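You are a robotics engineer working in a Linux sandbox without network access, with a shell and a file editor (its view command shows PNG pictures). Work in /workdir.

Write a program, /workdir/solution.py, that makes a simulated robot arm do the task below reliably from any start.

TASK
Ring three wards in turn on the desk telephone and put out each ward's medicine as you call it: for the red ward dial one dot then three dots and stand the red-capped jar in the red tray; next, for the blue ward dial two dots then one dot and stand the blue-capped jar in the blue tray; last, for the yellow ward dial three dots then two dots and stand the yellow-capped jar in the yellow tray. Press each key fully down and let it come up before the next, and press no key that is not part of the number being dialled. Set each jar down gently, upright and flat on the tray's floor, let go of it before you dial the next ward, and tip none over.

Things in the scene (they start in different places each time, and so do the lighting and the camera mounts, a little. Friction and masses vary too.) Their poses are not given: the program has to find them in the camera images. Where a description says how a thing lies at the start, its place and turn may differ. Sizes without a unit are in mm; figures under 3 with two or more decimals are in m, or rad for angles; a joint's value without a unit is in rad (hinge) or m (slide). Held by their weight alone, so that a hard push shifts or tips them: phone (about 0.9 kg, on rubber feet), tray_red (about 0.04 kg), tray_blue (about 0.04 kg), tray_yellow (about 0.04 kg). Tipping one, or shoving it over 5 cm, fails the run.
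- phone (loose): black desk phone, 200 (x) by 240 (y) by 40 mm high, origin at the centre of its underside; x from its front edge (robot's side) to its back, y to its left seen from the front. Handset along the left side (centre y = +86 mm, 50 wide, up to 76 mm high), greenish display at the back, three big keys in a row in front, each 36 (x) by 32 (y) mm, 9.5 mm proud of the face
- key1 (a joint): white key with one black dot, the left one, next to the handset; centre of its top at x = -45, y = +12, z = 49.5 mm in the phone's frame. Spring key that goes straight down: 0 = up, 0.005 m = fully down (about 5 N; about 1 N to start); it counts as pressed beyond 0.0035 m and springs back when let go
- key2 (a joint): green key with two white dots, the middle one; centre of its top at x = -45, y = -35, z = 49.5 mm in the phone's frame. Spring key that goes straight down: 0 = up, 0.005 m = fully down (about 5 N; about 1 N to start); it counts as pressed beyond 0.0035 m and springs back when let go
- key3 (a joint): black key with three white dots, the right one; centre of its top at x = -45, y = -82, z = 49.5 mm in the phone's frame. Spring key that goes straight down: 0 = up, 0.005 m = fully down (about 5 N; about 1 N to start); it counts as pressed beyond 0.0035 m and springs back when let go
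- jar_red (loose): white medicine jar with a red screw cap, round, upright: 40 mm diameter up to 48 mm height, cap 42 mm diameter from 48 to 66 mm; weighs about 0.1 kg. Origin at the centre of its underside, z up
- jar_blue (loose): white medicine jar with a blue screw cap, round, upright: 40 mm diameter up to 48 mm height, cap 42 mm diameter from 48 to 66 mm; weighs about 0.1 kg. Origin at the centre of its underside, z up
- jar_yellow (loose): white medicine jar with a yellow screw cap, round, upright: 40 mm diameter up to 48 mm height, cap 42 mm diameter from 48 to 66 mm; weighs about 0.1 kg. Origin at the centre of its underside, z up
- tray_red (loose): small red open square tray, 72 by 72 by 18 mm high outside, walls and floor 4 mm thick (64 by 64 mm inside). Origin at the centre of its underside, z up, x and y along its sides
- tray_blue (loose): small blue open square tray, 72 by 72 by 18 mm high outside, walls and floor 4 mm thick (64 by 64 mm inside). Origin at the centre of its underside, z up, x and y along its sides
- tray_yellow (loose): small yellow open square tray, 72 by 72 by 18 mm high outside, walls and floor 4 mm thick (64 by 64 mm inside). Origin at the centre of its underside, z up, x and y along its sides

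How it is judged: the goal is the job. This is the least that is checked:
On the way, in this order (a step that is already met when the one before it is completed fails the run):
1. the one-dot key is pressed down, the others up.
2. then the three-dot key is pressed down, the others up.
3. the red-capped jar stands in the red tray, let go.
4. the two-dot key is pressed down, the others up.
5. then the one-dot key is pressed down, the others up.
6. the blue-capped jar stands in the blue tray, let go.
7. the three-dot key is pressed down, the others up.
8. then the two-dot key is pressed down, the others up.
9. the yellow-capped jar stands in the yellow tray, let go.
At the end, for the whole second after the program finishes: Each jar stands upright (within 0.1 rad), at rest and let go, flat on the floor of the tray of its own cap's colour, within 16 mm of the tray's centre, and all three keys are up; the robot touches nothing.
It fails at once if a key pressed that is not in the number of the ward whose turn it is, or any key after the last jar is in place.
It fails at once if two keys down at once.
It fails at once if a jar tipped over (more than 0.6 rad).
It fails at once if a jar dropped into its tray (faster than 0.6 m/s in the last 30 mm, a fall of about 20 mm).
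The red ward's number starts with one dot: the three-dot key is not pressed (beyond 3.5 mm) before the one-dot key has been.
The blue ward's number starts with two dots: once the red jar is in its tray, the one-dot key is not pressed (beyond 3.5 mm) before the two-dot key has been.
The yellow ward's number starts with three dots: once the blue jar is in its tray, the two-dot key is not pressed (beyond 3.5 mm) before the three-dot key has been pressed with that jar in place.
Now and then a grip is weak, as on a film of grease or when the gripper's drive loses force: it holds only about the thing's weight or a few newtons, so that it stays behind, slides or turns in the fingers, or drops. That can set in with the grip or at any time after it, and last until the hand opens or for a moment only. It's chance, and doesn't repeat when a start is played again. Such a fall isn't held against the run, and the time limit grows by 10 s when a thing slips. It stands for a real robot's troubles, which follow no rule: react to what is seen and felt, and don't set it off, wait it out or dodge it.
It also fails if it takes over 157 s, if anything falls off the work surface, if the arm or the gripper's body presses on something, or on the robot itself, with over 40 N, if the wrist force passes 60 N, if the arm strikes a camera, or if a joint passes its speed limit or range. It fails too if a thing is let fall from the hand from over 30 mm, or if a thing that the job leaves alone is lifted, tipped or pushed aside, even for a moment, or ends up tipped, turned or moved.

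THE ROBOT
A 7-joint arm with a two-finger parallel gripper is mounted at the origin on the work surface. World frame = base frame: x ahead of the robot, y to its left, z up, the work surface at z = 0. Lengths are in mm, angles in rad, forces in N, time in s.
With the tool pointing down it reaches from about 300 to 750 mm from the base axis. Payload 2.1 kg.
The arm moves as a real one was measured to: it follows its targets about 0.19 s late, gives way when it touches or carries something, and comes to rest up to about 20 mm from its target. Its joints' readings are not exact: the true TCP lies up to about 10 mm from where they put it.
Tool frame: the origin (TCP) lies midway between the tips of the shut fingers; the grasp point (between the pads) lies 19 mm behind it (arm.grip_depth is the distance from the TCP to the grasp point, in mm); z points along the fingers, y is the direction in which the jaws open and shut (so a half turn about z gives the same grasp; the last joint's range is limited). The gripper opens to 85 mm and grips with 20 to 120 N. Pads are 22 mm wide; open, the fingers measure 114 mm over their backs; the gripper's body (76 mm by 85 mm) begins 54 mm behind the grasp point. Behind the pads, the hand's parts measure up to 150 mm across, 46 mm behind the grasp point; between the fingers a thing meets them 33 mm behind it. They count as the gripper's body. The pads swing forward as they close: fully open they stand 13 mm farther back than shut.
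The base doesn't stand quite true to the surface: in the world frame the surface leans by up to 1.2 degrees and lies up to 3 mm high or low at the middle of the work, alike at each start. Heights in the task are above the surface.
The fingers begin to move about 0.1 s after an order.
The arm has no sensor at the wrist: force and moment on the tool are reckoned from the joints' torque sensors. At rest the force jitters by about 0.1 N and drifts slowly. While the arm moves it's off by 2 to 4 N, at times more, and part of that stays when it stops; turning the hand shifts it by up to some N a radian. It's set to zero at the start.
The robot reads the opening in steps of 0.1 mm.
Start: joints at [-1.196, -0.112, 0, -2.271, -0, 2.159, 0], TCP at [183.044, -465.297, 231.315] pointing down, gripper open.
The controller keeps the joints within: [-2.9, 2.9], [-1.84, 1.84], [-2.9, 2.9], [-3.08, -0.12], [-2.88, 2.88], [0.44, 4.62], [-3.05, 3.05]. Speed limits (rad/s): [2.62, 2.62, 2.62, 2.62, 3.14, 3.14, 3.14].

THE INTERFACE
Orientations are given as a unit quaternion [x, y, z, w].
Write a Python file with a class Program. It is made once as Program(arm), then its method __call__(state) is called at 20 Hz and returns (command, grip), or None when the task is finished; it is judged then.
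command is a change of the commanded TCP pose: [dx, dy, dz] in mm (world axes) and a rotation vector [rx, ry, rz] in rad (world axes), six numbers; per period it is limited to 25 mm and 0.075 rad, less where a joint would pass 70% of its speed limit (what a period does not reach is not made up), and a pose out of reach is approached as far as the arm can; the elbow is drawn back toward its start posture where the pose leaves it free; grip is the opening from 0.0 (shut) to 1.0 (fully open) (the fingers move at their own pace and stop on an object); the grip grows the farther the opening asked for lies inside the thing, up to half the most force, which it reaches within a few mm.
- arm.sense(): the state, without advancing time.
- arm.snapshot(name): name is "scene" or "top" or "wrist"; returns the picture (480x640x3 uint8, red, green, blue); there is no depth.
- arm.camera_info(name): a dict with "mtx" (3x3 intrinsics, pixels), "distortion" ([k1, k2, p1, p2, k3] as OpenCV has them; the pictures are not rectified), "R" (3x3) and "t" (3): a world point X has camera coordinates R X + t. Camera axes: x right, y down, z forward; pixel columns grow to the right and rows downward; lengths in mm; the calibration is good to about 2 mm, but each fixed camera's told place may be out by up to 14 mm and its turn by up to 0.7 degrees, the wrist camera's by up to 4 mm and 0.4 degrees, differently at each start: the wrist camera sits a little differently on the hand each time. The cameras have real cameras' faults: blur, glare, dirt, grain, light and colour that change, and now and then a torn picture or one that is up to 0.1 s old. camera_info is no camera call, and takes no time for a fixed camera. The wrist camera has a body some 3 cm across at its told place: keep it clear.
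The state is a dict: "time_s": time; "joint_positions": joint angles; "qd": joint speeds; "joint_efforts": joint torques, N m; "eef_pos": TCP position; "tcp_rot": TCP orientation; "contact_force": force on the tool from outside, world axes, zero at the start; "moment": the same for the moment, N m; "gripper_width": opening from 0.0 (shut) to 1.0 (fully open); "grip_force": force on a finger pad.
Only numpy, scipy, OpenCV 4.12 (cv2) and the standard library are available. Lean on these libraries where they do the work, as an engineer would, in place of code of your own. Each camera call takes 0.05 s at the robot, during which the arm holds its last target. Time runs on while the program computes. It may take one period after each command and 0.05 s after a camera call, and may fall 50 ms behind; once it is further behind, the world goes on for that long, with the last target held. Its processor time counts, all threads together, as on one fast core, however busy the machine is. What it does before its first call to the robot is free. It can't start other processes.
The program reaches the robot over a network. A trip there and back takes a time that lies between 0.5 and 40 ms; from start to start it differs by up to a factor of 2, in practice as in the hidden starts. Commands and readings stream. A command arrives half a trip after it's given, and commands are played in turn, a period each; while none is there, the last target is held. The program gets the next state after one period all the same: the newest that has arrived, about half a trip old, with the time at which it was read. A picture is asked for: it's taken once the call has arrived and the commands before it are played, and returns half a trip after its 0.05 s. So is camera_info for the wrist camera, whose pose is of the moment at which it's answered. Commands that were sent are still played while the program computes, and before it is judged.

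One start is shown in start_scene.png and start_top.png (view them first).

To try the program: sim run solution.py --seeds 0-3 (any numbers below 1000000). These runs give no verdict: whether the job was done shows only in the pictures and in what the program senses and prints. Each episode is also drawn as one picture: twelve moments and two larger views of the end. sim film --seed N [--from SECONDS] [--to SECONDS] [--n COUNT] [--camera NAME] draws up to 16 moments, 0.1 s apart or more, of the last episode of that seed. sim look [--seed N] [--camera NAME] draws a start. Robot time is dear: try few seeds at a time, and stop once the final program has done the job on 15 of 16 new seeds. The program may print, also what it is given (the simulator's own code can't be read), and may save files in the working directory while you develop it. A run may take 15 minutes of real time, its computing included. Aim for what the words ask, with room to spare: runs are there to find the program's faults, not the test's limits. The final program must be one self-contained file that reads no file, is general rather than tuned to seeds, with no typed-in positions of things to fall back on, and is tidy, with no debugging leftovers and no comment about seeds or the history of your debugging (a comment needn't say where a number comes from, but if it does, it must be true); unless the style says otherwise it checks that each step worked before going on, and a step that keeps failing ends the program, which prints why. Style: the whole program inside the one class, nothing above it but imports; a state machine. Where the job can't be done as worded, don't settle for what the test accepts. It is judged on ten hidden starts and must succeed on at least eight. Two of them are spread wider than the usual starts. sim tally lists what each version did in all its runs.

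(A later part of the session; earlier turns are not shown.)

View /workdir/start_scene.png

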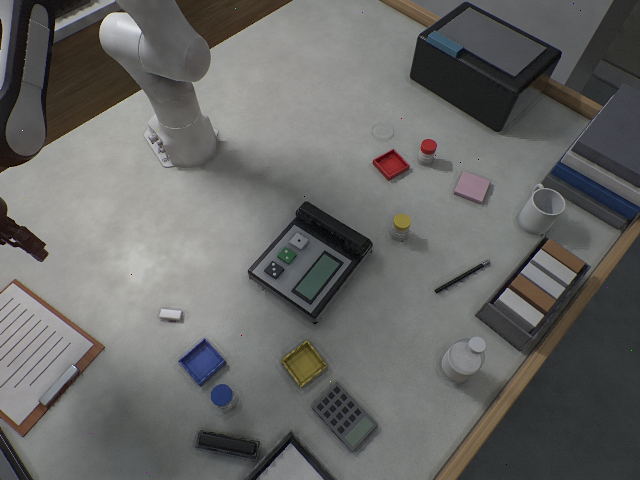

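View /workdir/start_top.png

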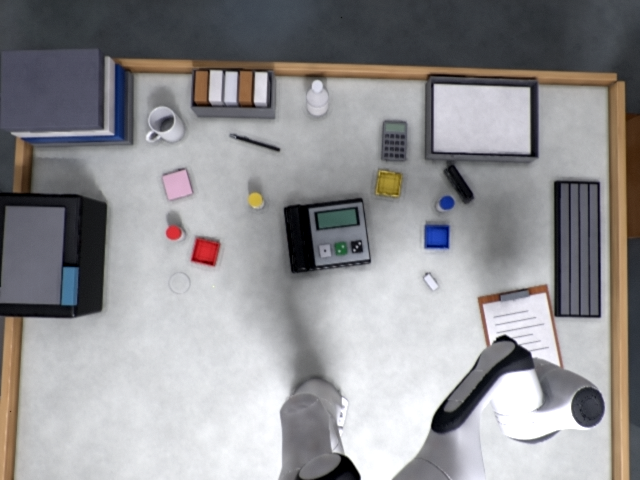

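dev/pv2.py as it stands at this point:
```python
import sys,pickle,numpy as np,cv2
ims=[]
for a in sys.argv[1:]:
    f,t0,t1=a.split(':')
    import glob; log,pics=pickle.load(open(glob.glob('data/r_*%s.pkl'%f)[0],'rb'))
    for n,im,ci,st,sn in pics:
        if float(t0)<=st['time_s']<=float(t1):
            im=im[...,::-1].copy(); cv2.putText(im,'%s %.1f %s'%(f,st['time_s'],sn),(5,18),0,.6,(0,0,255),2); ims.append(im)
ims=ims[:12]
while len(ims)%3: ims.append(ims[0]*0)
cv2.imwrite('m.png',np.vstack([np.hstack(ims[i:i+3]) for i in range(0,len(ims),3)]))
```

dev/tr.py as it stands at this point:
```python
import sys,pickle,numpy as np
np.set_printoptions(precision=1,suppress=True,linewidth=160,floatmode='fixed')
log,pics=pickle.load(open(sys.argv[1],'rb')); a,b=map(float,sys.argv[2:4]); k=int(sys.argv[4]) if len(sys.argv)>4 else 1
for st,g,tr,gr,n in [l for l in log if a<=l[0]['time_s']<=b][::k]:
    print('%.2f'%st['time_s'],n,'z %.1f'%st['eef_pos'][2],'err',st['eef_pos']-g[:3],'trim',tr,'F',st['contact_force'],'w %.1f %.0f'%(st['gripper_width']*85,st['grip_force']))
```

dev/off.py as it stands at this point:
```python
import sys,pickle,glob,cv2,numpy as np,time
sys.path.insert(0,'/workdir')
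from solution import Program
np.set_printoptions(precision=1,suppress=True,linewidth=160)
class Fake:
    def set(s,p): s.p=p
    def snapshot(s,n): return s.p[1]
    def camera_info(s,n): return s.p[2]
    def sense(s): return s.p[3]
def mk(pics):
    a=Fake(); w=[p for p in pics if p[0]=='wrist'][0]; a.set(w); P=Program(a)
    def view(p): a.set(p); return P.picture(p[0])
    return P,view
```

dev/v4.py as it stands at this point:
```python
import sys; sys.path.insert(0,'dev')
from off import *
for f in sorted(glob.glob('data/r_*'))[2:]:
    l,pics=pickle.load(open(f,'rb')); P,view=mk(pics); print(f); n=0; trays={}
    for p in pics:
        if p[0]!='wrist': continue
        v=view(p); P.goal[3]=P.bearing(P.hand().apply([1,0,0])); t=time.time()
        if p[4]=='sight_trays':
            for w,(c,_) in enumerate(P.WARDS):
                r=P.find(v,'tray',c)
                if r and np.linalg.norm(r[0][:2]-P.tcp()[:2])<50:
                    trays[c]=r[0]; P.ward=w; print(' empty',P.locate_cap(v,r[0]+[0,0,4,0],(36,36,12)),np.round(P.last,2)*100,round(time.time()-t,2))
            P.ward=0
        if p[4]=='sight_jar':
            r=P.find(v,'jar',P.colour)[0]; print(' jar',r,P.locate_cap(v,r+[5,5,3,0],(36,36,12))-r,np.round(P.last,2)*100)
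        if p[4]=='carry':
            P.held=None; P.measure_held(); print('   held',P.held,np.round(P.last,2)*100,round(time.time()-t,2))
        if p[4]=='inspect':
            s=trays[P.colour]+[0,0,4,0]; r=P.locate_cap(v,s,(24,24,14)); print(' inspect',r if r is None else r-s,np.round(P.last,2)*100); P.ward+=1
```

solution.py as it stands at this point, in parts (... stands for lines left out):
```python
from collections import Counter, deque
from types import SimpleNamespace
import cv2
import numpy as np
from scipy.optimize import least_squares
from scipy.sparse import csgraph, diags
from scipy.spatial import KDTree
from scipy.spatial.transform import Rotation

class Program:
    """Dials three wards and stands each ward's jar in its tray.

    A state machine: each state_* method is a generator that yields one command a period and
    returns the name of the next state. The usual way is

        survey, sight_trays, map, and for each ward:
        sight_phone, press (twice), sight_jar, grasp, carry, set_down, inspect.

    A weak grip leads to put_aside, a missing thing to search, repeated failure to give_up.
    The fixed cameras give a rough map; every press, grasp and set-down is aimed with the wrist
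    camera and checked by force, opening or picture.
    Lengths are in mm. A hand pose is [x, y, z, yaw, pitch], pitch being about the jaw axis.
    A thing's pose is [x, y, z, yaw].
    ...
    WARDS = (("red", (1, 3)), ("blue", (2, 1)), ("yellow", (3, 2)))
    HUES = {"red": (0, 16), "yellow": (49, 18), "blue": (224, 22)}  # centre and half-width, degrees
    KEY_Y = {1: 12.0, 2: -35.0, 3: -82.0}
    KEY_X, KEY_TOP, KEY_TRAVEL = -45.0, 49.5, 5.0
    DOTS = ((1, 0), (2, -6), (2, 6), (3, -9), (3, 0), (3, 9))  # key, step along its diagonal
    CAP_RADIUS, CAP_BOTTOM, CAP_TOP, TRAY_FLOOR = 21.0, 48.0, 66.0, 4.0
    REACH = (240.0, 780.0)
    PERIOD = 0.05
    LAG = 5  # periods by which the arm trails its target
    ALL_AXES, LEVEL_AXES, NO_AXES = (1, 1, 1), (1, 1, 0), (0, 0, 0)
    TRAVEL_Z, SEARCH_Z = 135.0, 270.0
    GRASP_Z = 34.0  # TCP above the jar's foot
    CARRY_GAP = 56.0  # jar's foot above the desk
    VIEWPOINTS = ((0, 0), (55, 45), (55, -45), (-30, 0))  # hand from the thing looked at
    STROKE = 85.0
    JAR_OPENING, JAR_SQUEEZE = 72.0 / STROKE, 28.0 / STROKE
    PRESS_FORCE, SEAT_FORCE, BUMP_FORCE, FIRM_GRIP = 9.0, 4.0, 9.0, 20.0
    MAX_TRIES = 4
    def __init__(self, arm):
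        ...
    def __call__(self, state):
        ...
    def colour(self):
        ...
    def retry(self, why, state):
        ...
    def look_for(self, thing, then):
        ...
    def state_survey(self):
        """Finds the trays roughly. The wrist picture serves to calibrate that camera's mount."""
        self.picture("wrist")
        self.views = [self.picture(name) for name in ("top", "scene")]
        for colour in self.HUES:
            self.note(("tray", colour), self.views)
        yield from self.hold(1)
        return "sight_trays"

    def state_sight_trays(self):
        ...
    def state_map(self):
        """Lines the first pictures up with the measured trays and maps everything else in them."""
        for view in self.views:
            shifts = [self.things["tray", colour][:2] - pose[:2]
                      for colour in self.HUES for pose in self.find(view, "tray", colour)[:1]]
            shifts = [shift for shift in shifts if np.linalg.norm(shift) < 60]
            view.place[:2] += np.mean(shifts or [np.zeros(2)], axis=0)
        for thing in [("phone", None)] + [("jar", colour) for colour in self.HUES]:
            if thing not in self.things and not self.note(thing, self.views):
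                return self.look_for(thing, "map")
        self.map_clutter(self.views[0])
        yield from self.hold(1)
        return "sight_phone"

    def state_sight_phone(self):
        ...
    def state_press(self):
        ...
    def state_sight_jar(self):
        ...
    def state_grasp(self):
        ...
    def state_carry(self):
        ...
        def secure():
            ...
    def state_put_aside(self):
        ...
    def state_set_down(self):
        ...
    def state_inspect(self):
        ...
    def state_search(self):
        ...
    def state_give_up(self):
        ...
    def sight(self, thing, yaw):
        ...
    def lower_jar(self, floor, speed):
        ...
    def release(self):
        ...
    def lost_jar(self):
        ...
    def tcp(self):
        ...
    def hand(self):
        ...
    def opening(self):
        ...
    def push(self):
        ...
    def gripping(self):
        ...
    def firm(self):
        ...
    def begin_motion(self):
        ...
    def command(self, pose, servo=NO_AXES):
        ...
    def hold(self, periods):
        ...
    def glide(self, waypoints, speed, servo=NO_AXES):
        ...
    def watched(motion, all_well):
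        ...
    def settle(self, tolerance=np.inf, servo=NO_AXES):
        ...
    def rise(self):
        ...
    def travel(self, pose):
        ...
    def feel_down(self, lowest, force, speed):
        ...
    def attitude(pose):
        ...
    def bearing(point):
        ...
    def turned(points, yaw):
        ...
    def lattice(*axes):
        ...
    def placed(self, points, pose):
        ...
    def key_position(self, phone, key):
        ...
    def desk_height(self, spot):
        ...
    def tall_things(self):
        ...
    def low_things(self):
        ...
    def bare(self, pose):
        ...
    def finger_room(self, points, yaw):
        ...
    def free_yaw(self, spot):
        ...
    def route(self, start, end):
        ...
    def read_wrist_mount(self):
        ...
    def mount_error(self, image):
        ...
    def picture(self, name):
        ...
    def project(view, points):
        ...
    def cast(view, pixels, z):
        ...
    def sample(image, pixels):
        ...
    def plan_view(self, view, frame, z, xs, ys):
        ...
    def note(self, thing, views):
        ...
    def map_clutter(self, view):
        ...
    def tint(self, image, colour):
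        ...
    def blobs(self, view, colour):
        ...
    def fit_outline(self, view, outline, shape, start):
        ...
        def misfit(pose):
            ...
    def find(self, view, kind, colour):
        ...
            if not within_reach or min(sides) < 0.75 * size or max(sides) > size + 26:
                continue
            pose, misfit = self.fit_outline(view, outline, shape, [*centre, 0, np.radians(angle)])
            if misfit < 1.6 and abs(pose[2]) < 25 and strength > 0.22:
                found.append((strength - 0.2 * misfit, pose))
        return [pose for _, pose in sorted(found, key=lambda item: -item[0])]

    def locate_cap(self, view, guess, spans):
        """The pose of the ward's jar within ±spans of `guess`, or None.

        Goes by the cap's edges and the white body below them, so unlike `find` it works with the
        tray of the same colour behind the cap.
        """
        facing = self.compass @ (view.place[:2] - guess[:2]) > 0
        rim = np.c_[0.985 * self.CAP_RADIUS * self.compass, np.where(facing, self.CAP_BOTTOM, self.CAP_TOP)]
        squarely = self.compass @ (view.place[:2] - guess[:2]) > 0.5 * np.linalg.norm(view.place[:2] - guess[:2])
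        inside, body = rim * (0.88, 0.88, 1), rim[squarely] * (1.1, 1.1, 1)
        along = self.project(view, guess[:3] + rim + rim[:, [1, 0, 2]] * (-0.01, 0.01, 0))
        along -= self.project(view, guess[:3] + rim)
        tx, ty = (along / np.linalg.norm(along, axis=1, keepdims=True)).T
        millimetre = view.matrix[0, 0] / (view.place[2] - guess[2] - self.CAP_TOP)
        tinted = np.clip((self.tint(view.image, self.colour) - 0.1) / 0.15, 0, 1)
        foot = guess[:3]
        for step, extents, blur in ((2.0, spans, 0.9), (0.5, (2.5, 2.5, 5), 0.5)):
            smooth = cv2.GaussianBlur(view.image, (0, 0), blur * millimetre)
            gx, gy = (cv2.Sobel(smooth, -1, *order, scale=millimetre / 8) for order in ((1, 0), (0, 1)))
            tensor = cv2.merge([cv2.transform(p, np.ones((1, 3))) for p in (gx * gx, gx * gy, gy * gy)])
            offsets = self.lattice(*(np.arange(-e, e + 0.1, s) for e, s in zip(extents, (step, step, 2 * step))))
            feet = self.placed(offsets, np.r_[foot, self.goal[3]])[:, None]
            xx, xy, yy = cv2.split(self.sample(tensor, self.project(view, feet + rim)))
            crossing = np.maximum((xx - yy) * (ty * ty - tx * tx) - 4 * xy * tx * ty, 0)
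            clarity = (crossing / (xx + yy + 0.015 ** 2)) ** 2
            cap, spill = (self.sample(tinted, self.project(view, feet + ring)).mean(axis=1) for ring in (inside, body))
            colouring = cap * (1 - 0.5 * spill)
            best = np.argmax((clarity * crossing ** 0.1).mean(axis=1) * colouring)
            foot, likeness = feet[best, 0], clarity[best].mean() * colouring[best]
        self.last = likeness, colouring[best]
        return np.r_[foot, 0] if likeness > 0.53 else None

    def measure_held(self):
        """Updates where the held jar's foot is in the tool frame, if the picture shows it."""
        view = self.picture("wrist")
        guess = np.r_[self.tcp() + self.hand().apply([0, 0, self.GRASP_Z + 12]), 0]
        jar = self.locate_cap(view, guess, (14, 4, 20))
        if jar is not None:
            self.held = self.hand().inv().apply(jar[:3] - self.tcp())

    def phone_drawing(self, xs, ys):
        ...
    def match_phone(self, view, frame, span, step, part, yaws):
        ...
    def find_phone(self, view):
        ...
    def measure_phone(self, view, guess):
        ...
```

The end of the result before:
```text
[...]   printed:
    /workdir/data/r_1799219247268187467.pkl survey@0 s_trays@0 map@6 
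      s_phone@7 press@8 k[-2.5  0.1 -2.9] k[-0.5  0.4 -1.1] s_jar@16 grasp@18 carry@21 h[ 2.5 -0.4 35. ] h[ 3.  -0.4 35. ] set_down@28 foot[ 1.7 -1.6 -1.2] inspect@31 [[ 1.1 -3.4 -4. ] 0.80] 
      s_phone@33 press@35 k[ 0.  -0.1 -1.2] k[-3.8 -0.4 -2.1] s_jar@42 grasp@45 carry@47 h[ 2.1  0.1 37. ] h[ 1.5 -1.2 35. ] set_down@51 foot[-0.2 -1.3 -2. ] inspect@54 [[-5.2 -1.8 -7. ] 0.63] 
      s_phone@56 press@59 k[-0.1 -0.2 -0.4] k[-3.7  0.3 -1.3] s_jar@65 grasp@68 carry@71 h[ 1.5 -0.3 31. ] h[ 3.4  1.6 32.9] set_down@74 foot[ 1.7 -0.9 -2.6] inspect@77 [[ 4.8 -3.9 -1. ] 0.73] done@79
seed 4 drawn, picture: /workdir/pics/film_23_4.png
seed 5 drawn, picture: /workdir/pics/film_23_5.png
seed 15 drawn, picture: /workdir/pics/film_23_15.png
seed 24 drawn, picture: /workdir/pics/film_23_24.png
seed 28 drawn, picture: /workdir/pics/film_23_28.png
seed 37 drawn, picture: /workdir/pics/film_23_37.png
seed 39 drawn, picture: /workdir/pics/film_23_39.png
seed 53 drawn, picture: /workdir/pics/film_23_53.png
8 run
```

```bash
cd /workdir; python3 dev/pv2.py 0719:22:24 0719:71:82.5 1809:73:76 5459:28:29 5459:75:76;  python3 dev/tr.py data/r_1799219192387284458.pkl 67.5 71.5 3
```

View /workdir/m.png

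```text
67.51 carry z 83.8 err [  2.5 -54.9  -6.7] trim [ 0.0 -0.0  0.0] F [ 6.2 -1.6 -0.6] w 39.8 60
67.66 carry z 84.1 err [  0.8 -54.6  -6.0] trim [ 0.0 -0.0  0.0] F [ 5.9 -0.9 -1.5] w 39.8 60
67.81 carry z 84.4 err [ -3.0 -54.9  -5.3] trim [ 0.0 -0.0  0.0] F [ 6.0 -1.9 -2.2] w 39.8 60
67.96 carry z 86.3 err [ -6.6 -56.6  -3.0] trim [ 0.0 -0.0  0.0] F [ 6.1 -1.8 -2.5] w 39.8 60
68.11 carry z 88.9 err [ -7.6 -57.9  -0.0] trim [ 0.0 -0.0  0.0] F [ 4.2 -0.9 -0.1] w 39.8 60
68.26 carry z 89.5 err [-13.1 -56.2   1.0] trim [ 0.0 -0.0  0.0] F [ 4.9 -1.8 -1.1] w 39.8 60
68.41 carry z 88.8 err [-30.4 -49.1   0.7] trim [ 0.0 -0.0  0.0] F [ 4.8 -1.4 -1.4] w 39.8 60
68.56 put_aside z 88.8 err [-37.0 -35.8   3.3] trim [ 0.0 -0.0  0.0] F [ 5.0 -1.4 -1.0] w 40.8 17
68.78 put_aside z 89.1 err [-12.6  -3.2  10.3] trim [ 0.0 -0.0  0.0] F [ 6.3  0.7 -0.6] w 39.6 60
68.92 put_aside z 81.8 err [-5.1  0.9  9.8] trim [ 2.2 -0.2  0.0] F [4.6 0.3 0.1] w 39.6 60
69.08 put_aside z 73.0 err [-4.7 -2.1  7.8] trim [4.1 0.2 0.0] F [ 5.5 -0.8 -1.4] w 39.6 60
69.22 put_aside z 66.7 err [-4.6 -3.9  8.2] trim [5.9 1.6 0.0] F [ 5.5 -0.0 -0.9] w 39.6 60
69.38 put_aside z 61.4 err [-3.8 -3.9  9.6] trim [7.5 3.1 0.0] F [ 5.4 -0.8  0.5] w 39.6 60
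69.53 put_aside z 55.4 err [-2.3 -2.6 10.3] trim [8.6 4.3 0.0] F [ 5.4 -1.6  0.4] w 39.6 60
69.67 put_aside z 48.5 err [-0.8 -1.2 10.2] trim [9.1 4.9 0.0] F [ 5.7 -0.3 -1.0] w 39.6 60
69.83 put_aside z 41.4 err [ 0.3 -0.2  9.9] trim [9.1 5.1 0.0] F [ 5.9 -0.5 -0.2] w 39.6 60
69.97 put_aside z 36.4 err [ 1.6  0.6 11.6] trim [8.9 5.1 0.0] F [ 5.6 -1.1  1.1] w 39.6 61
70.12 put_aside z 36.3 err [2.7 1.2 9.5] trim [8.9 5.1 0.0] F [ 3.3 -1.2  8.0] w 39.6 61
70.28 put_aside z 36.3 err [3.3 1.5 1.0] trim [8.9 5.1 0.0] F [ 3.5 -1.3  6.3] w 39.6 61
70.42 put_aside z 36.4 err [3.7 1.5 1.1] trim [8.9 5.1 0.0] F [ 4.8 -0.7  1.6] w 39.6 61
70.58 put_aside z 36.4 err [4.1 1.1 1.1] trim [8.9 5.1 0.0] F [ 4.1 -0.6  1.2] w 39.6 61
70.72 put_aside z 35.8 err [4.4 0.1 0.6] trim [8.9 5.1 0.0] F [ 6.1 -1.0  1.3] w 57.6 0
70.88 put_aside z 35.6 err [ 4.6 -0.6  0.3] trim [8.9 5.1 0.0] F [ 5.8 -0.1 -0.0] w 71.9 0
71.03 sight_jar z 35.5 err [ 4.5 -0.5 -5.6] trim [3.0 1.8 0.0] F [ 6.2 -0.7 -0.3] w 72.1 0
71.17 sight_jar z 35.3 err [  4.2  -0.3 -29.9] trim [1.0 0.6 0.0] F [ 5.9 -1.7 -0.2] w 72.1 0
71.33 sight_jar z 39.2 err [  5.6   1.1 -56.1] trim [0.4 0.2 0.0] F [ 5.6 -0.0 -0.5] w 72.1 0
71.47 sight_jar z 58.7 err [  8.0   2.3 -64.5] trim [0.1 0.1 0.0] F [ 4.5  0.3 -2.8] w 72.1 0
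```

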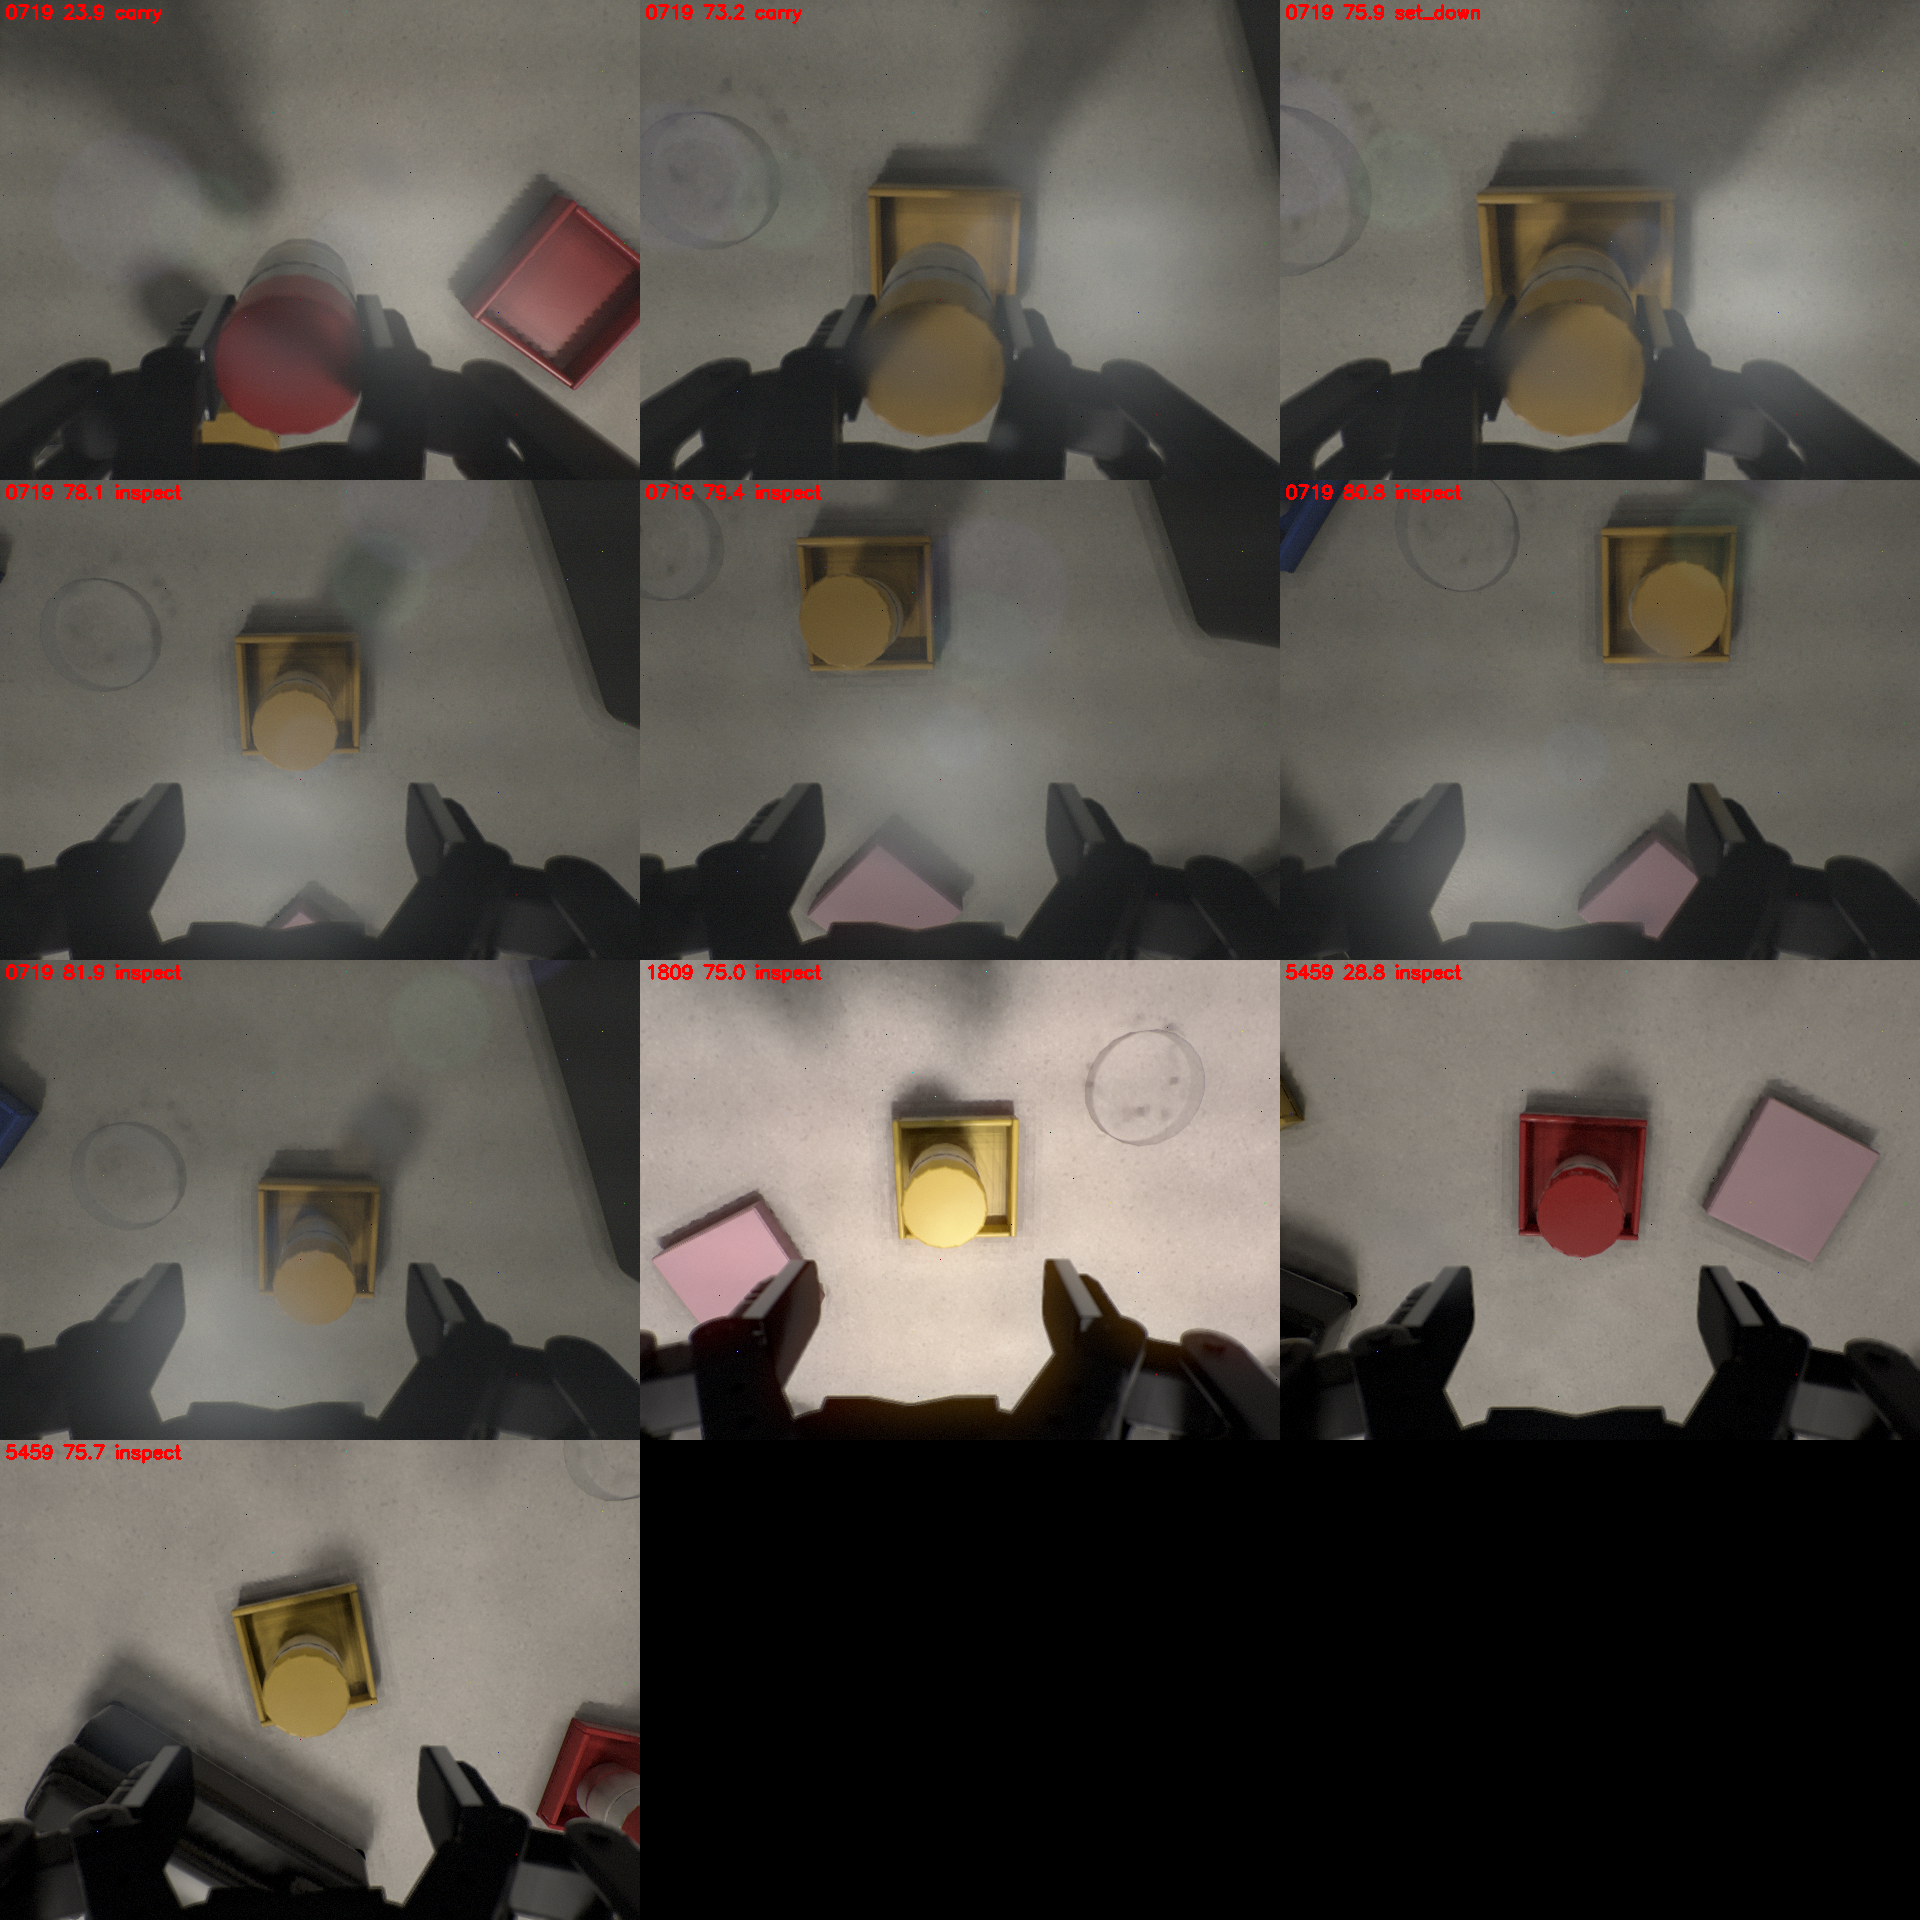

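```bash
cd /workdir; python3 - <<'E'
s=open('solution.py').read()
i=s.index("    def locate_cap("); j=s.index("    def measure_held")
s=s[:i]+'''    def locate_cap(self, view, guess, spans):
        """The pose of the ward's jar within ±spans of `guess`, or None.

        Goes by the edges of the cap's top rim and of the near half of its lower rim, so unlike
        `find` it works with the tray of the same colour behind the cap.
        """
        rims = self.shapes["jar"] * (0.98, 0.98, 1)
        lower, upper = np.split(np.arange(len(rims)), 2)
        near = rims[lower, :2] @ (view.place[:2] - guess[:2]) > 0
        along = self.project(view, guess[:3] + rims + rims[:, [1, 0, 2]] * (-0.01, 0.01, 0))
        along -= self.project(view, guess[:3] + rims)
        tx, ty = (along / np.linalg.norm(along, axis=1, keepdims=True)).T
        millimetre = view.matrix[0, 0] / (view.place[2] - guess[2] - self.CAP_TOP)
        tinted = np.clip((self.tint(view.image, self.colour) - 0.06) / 0.12, 0, 1)
        foot = guess[:3]
        for step, extents, blur in ((2.0, spans, 0.9), (0.5, (2.5, 2.5, 5), 0.5)):
            smooth = cv2.GaussianBlur(view.image, (0, 0), blur * millimetre)
            gx, gy = (cv2.Sobel(smooth, -1, *order, scale=millimetre / 8) for order in ((1, 0), (0, 1)))
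            tensor = cv2.merge([cv2.transform(p, np.ones((1, 3))) for p in (gx * gx, gx * gy, gy * gy)])
            offsets = self.lattice(*(np.arange(-e, e + 0.1, s) for e, s in zip(extents, (step, step, 2 * step))))
            feet = self.placed(offsets, np.r_[foot, self.goal[3]])[:, None]
            xx, xy, yy = cv2.split(self.sample(tensor, self.project(view, feet + rims)))
            crossing = np.maximum((xx - yy) * (ty * ty - tx * tx) - 4 * xy * tx * ty, 0)
            clarity = (crossing / (xx + yy + 0.015 ** 2)) ** 2
            colouring = self.sample(tinted, self.project(view, feet + rims[upper] * (0.85, 0.85, 1))).mean(axis=1)
            best = np.argmax((clarity * crossing ** 0.1)[:, np.r_[lower[near], upper]].mean(axis=1) * colouring)
            foot = feet[best, 0]
        likeness = np.maximum(clarity[best, upper], clarity[best, lower] * near).mean() * colouring[best]
        self.last = likeness, colouring[best]
        return np.r_[foot, 0] if likeness > 0.62 else None

'''+s[j:]
open('solution.py','w').write(s)
E
cat > dev/v4.py <<'E'
import sys; sys.path.insert(0,'dev')
from off import *
from collections import defaultdict
R=defaultdict(list); D=defaultdict(list)
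for f in sorted(glob.glob('data/r_*'))[2:]:
    l,pics=pickle.load(open(f,'rb')); P,view=mk(pics); trays={}; prev=None
    for p in pics:
        if p[0]!='wrist': continue
        v=view(p); P.goal[3]=P.bearing(P.hand().apply([1,0,0]))
        if p[4]=='sight_phone' and prev=='inspect': P.ward+=1
        if p[4]=='sight_phone' and prev=='sight_trays': P.ward=0
        prev=p[4]
        if p[4]=='sight_trays':
            for w,(c,_) in enumerate(P.WARDS):
                r=P.find(v,'tray',c)
                if r and np.linalg.norm(r[0][:2]-P.tcp()[:2])<50:
                    trays[c]=r[0]; P.ward=w; P.locate_cap(v,r[0]+[0,0,4,0],(36,36,12)); R['empty'].append(P.last[0])
        if p[4]=='sight_jar':
            r=P.find(v,'jar',P.colour)
            if r: q=P.locate_cap(v,r[0]+[5,5,3,0],(36,36,12)); R['jar'].append(P.last[0]); D['jar'].append((q-r[0])[:3])
        if p[4] in('carry','set_down') and P.gripping():
            P.held=None; P.measure_held(); R['held'].append(P.last[0])
            if P.held is not None: D['held'].append(P.held)
        if p[4]=='inspect':
            s=trays[P.colour]+[0,0,4,0]; r=P.locate_cap(v,s,(24,24,14)); R['inspect'].append(P.last[0])
            if r is not None: D['inspect'].append((r-s)[:3])
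for k in R: print(k,(np.sort(R[k])*100).astype(int))
for k in D: print(k,np.mean(D[k],0),np.std(D[k],0),np.min(D[k],0),np.max(D[k],0))
E
python3 dev/v4.py
```

```text
empty [42 47 48 51 53 53 53 54 54 56 56 56 57 57 57 58 58 59 59 60 60 60 60 60 61 61 61 62 62 62 62 64 65 67 68 70]
jar [88 89 91 92 92 92 92 92 92 92 93 93 93 93 93 93 93 93 94 94 94 94 94 94 94 94 94 95 95 95 95 95 95 95 97 97]
held [56 63 64 65 66 66 66 71 74 75 76 77 77 77 78 79 79 79 80 80 80 80 81 81 81 81 81 81 82 82 82 82 82 83 83 83 84 84 84 84 84 84 84 84 85 85 85 85 85 85 85 85 85
 86 86 86 86 86 86 86 86 86 86 86 86 87 87 87 87 87 87 87 87 87 87 88 88 88 88 88 88 88 89 89 89 89 89 89 89 90 90 90 90 90 90 91 91 91 92]
inspect [71 75 76 77 78 81 82 82 82 83 83 83 83 83 83 84 84 84 84 85 85 85 85 85 85 86 86 87 87 88 88 88 88 89 89 89 89 89 89 90 92]
jar [-0.2  0.2  0.4] [0.5 0.5 1.7] [-1.6 -1.4 -5. ] [0.8 1.5 4. ]
held [-1.6  0.  33.2] [3.8 0.7 3.4] [-9.8 -1.7 24.9] [16.5  1.6 53.1]
inspect [ 1.7 -1.3 -0.2] [3.1 2.6 4.9] [-8.2 -8.6 -7. ] [ 6.6  7.4 15. ]
```

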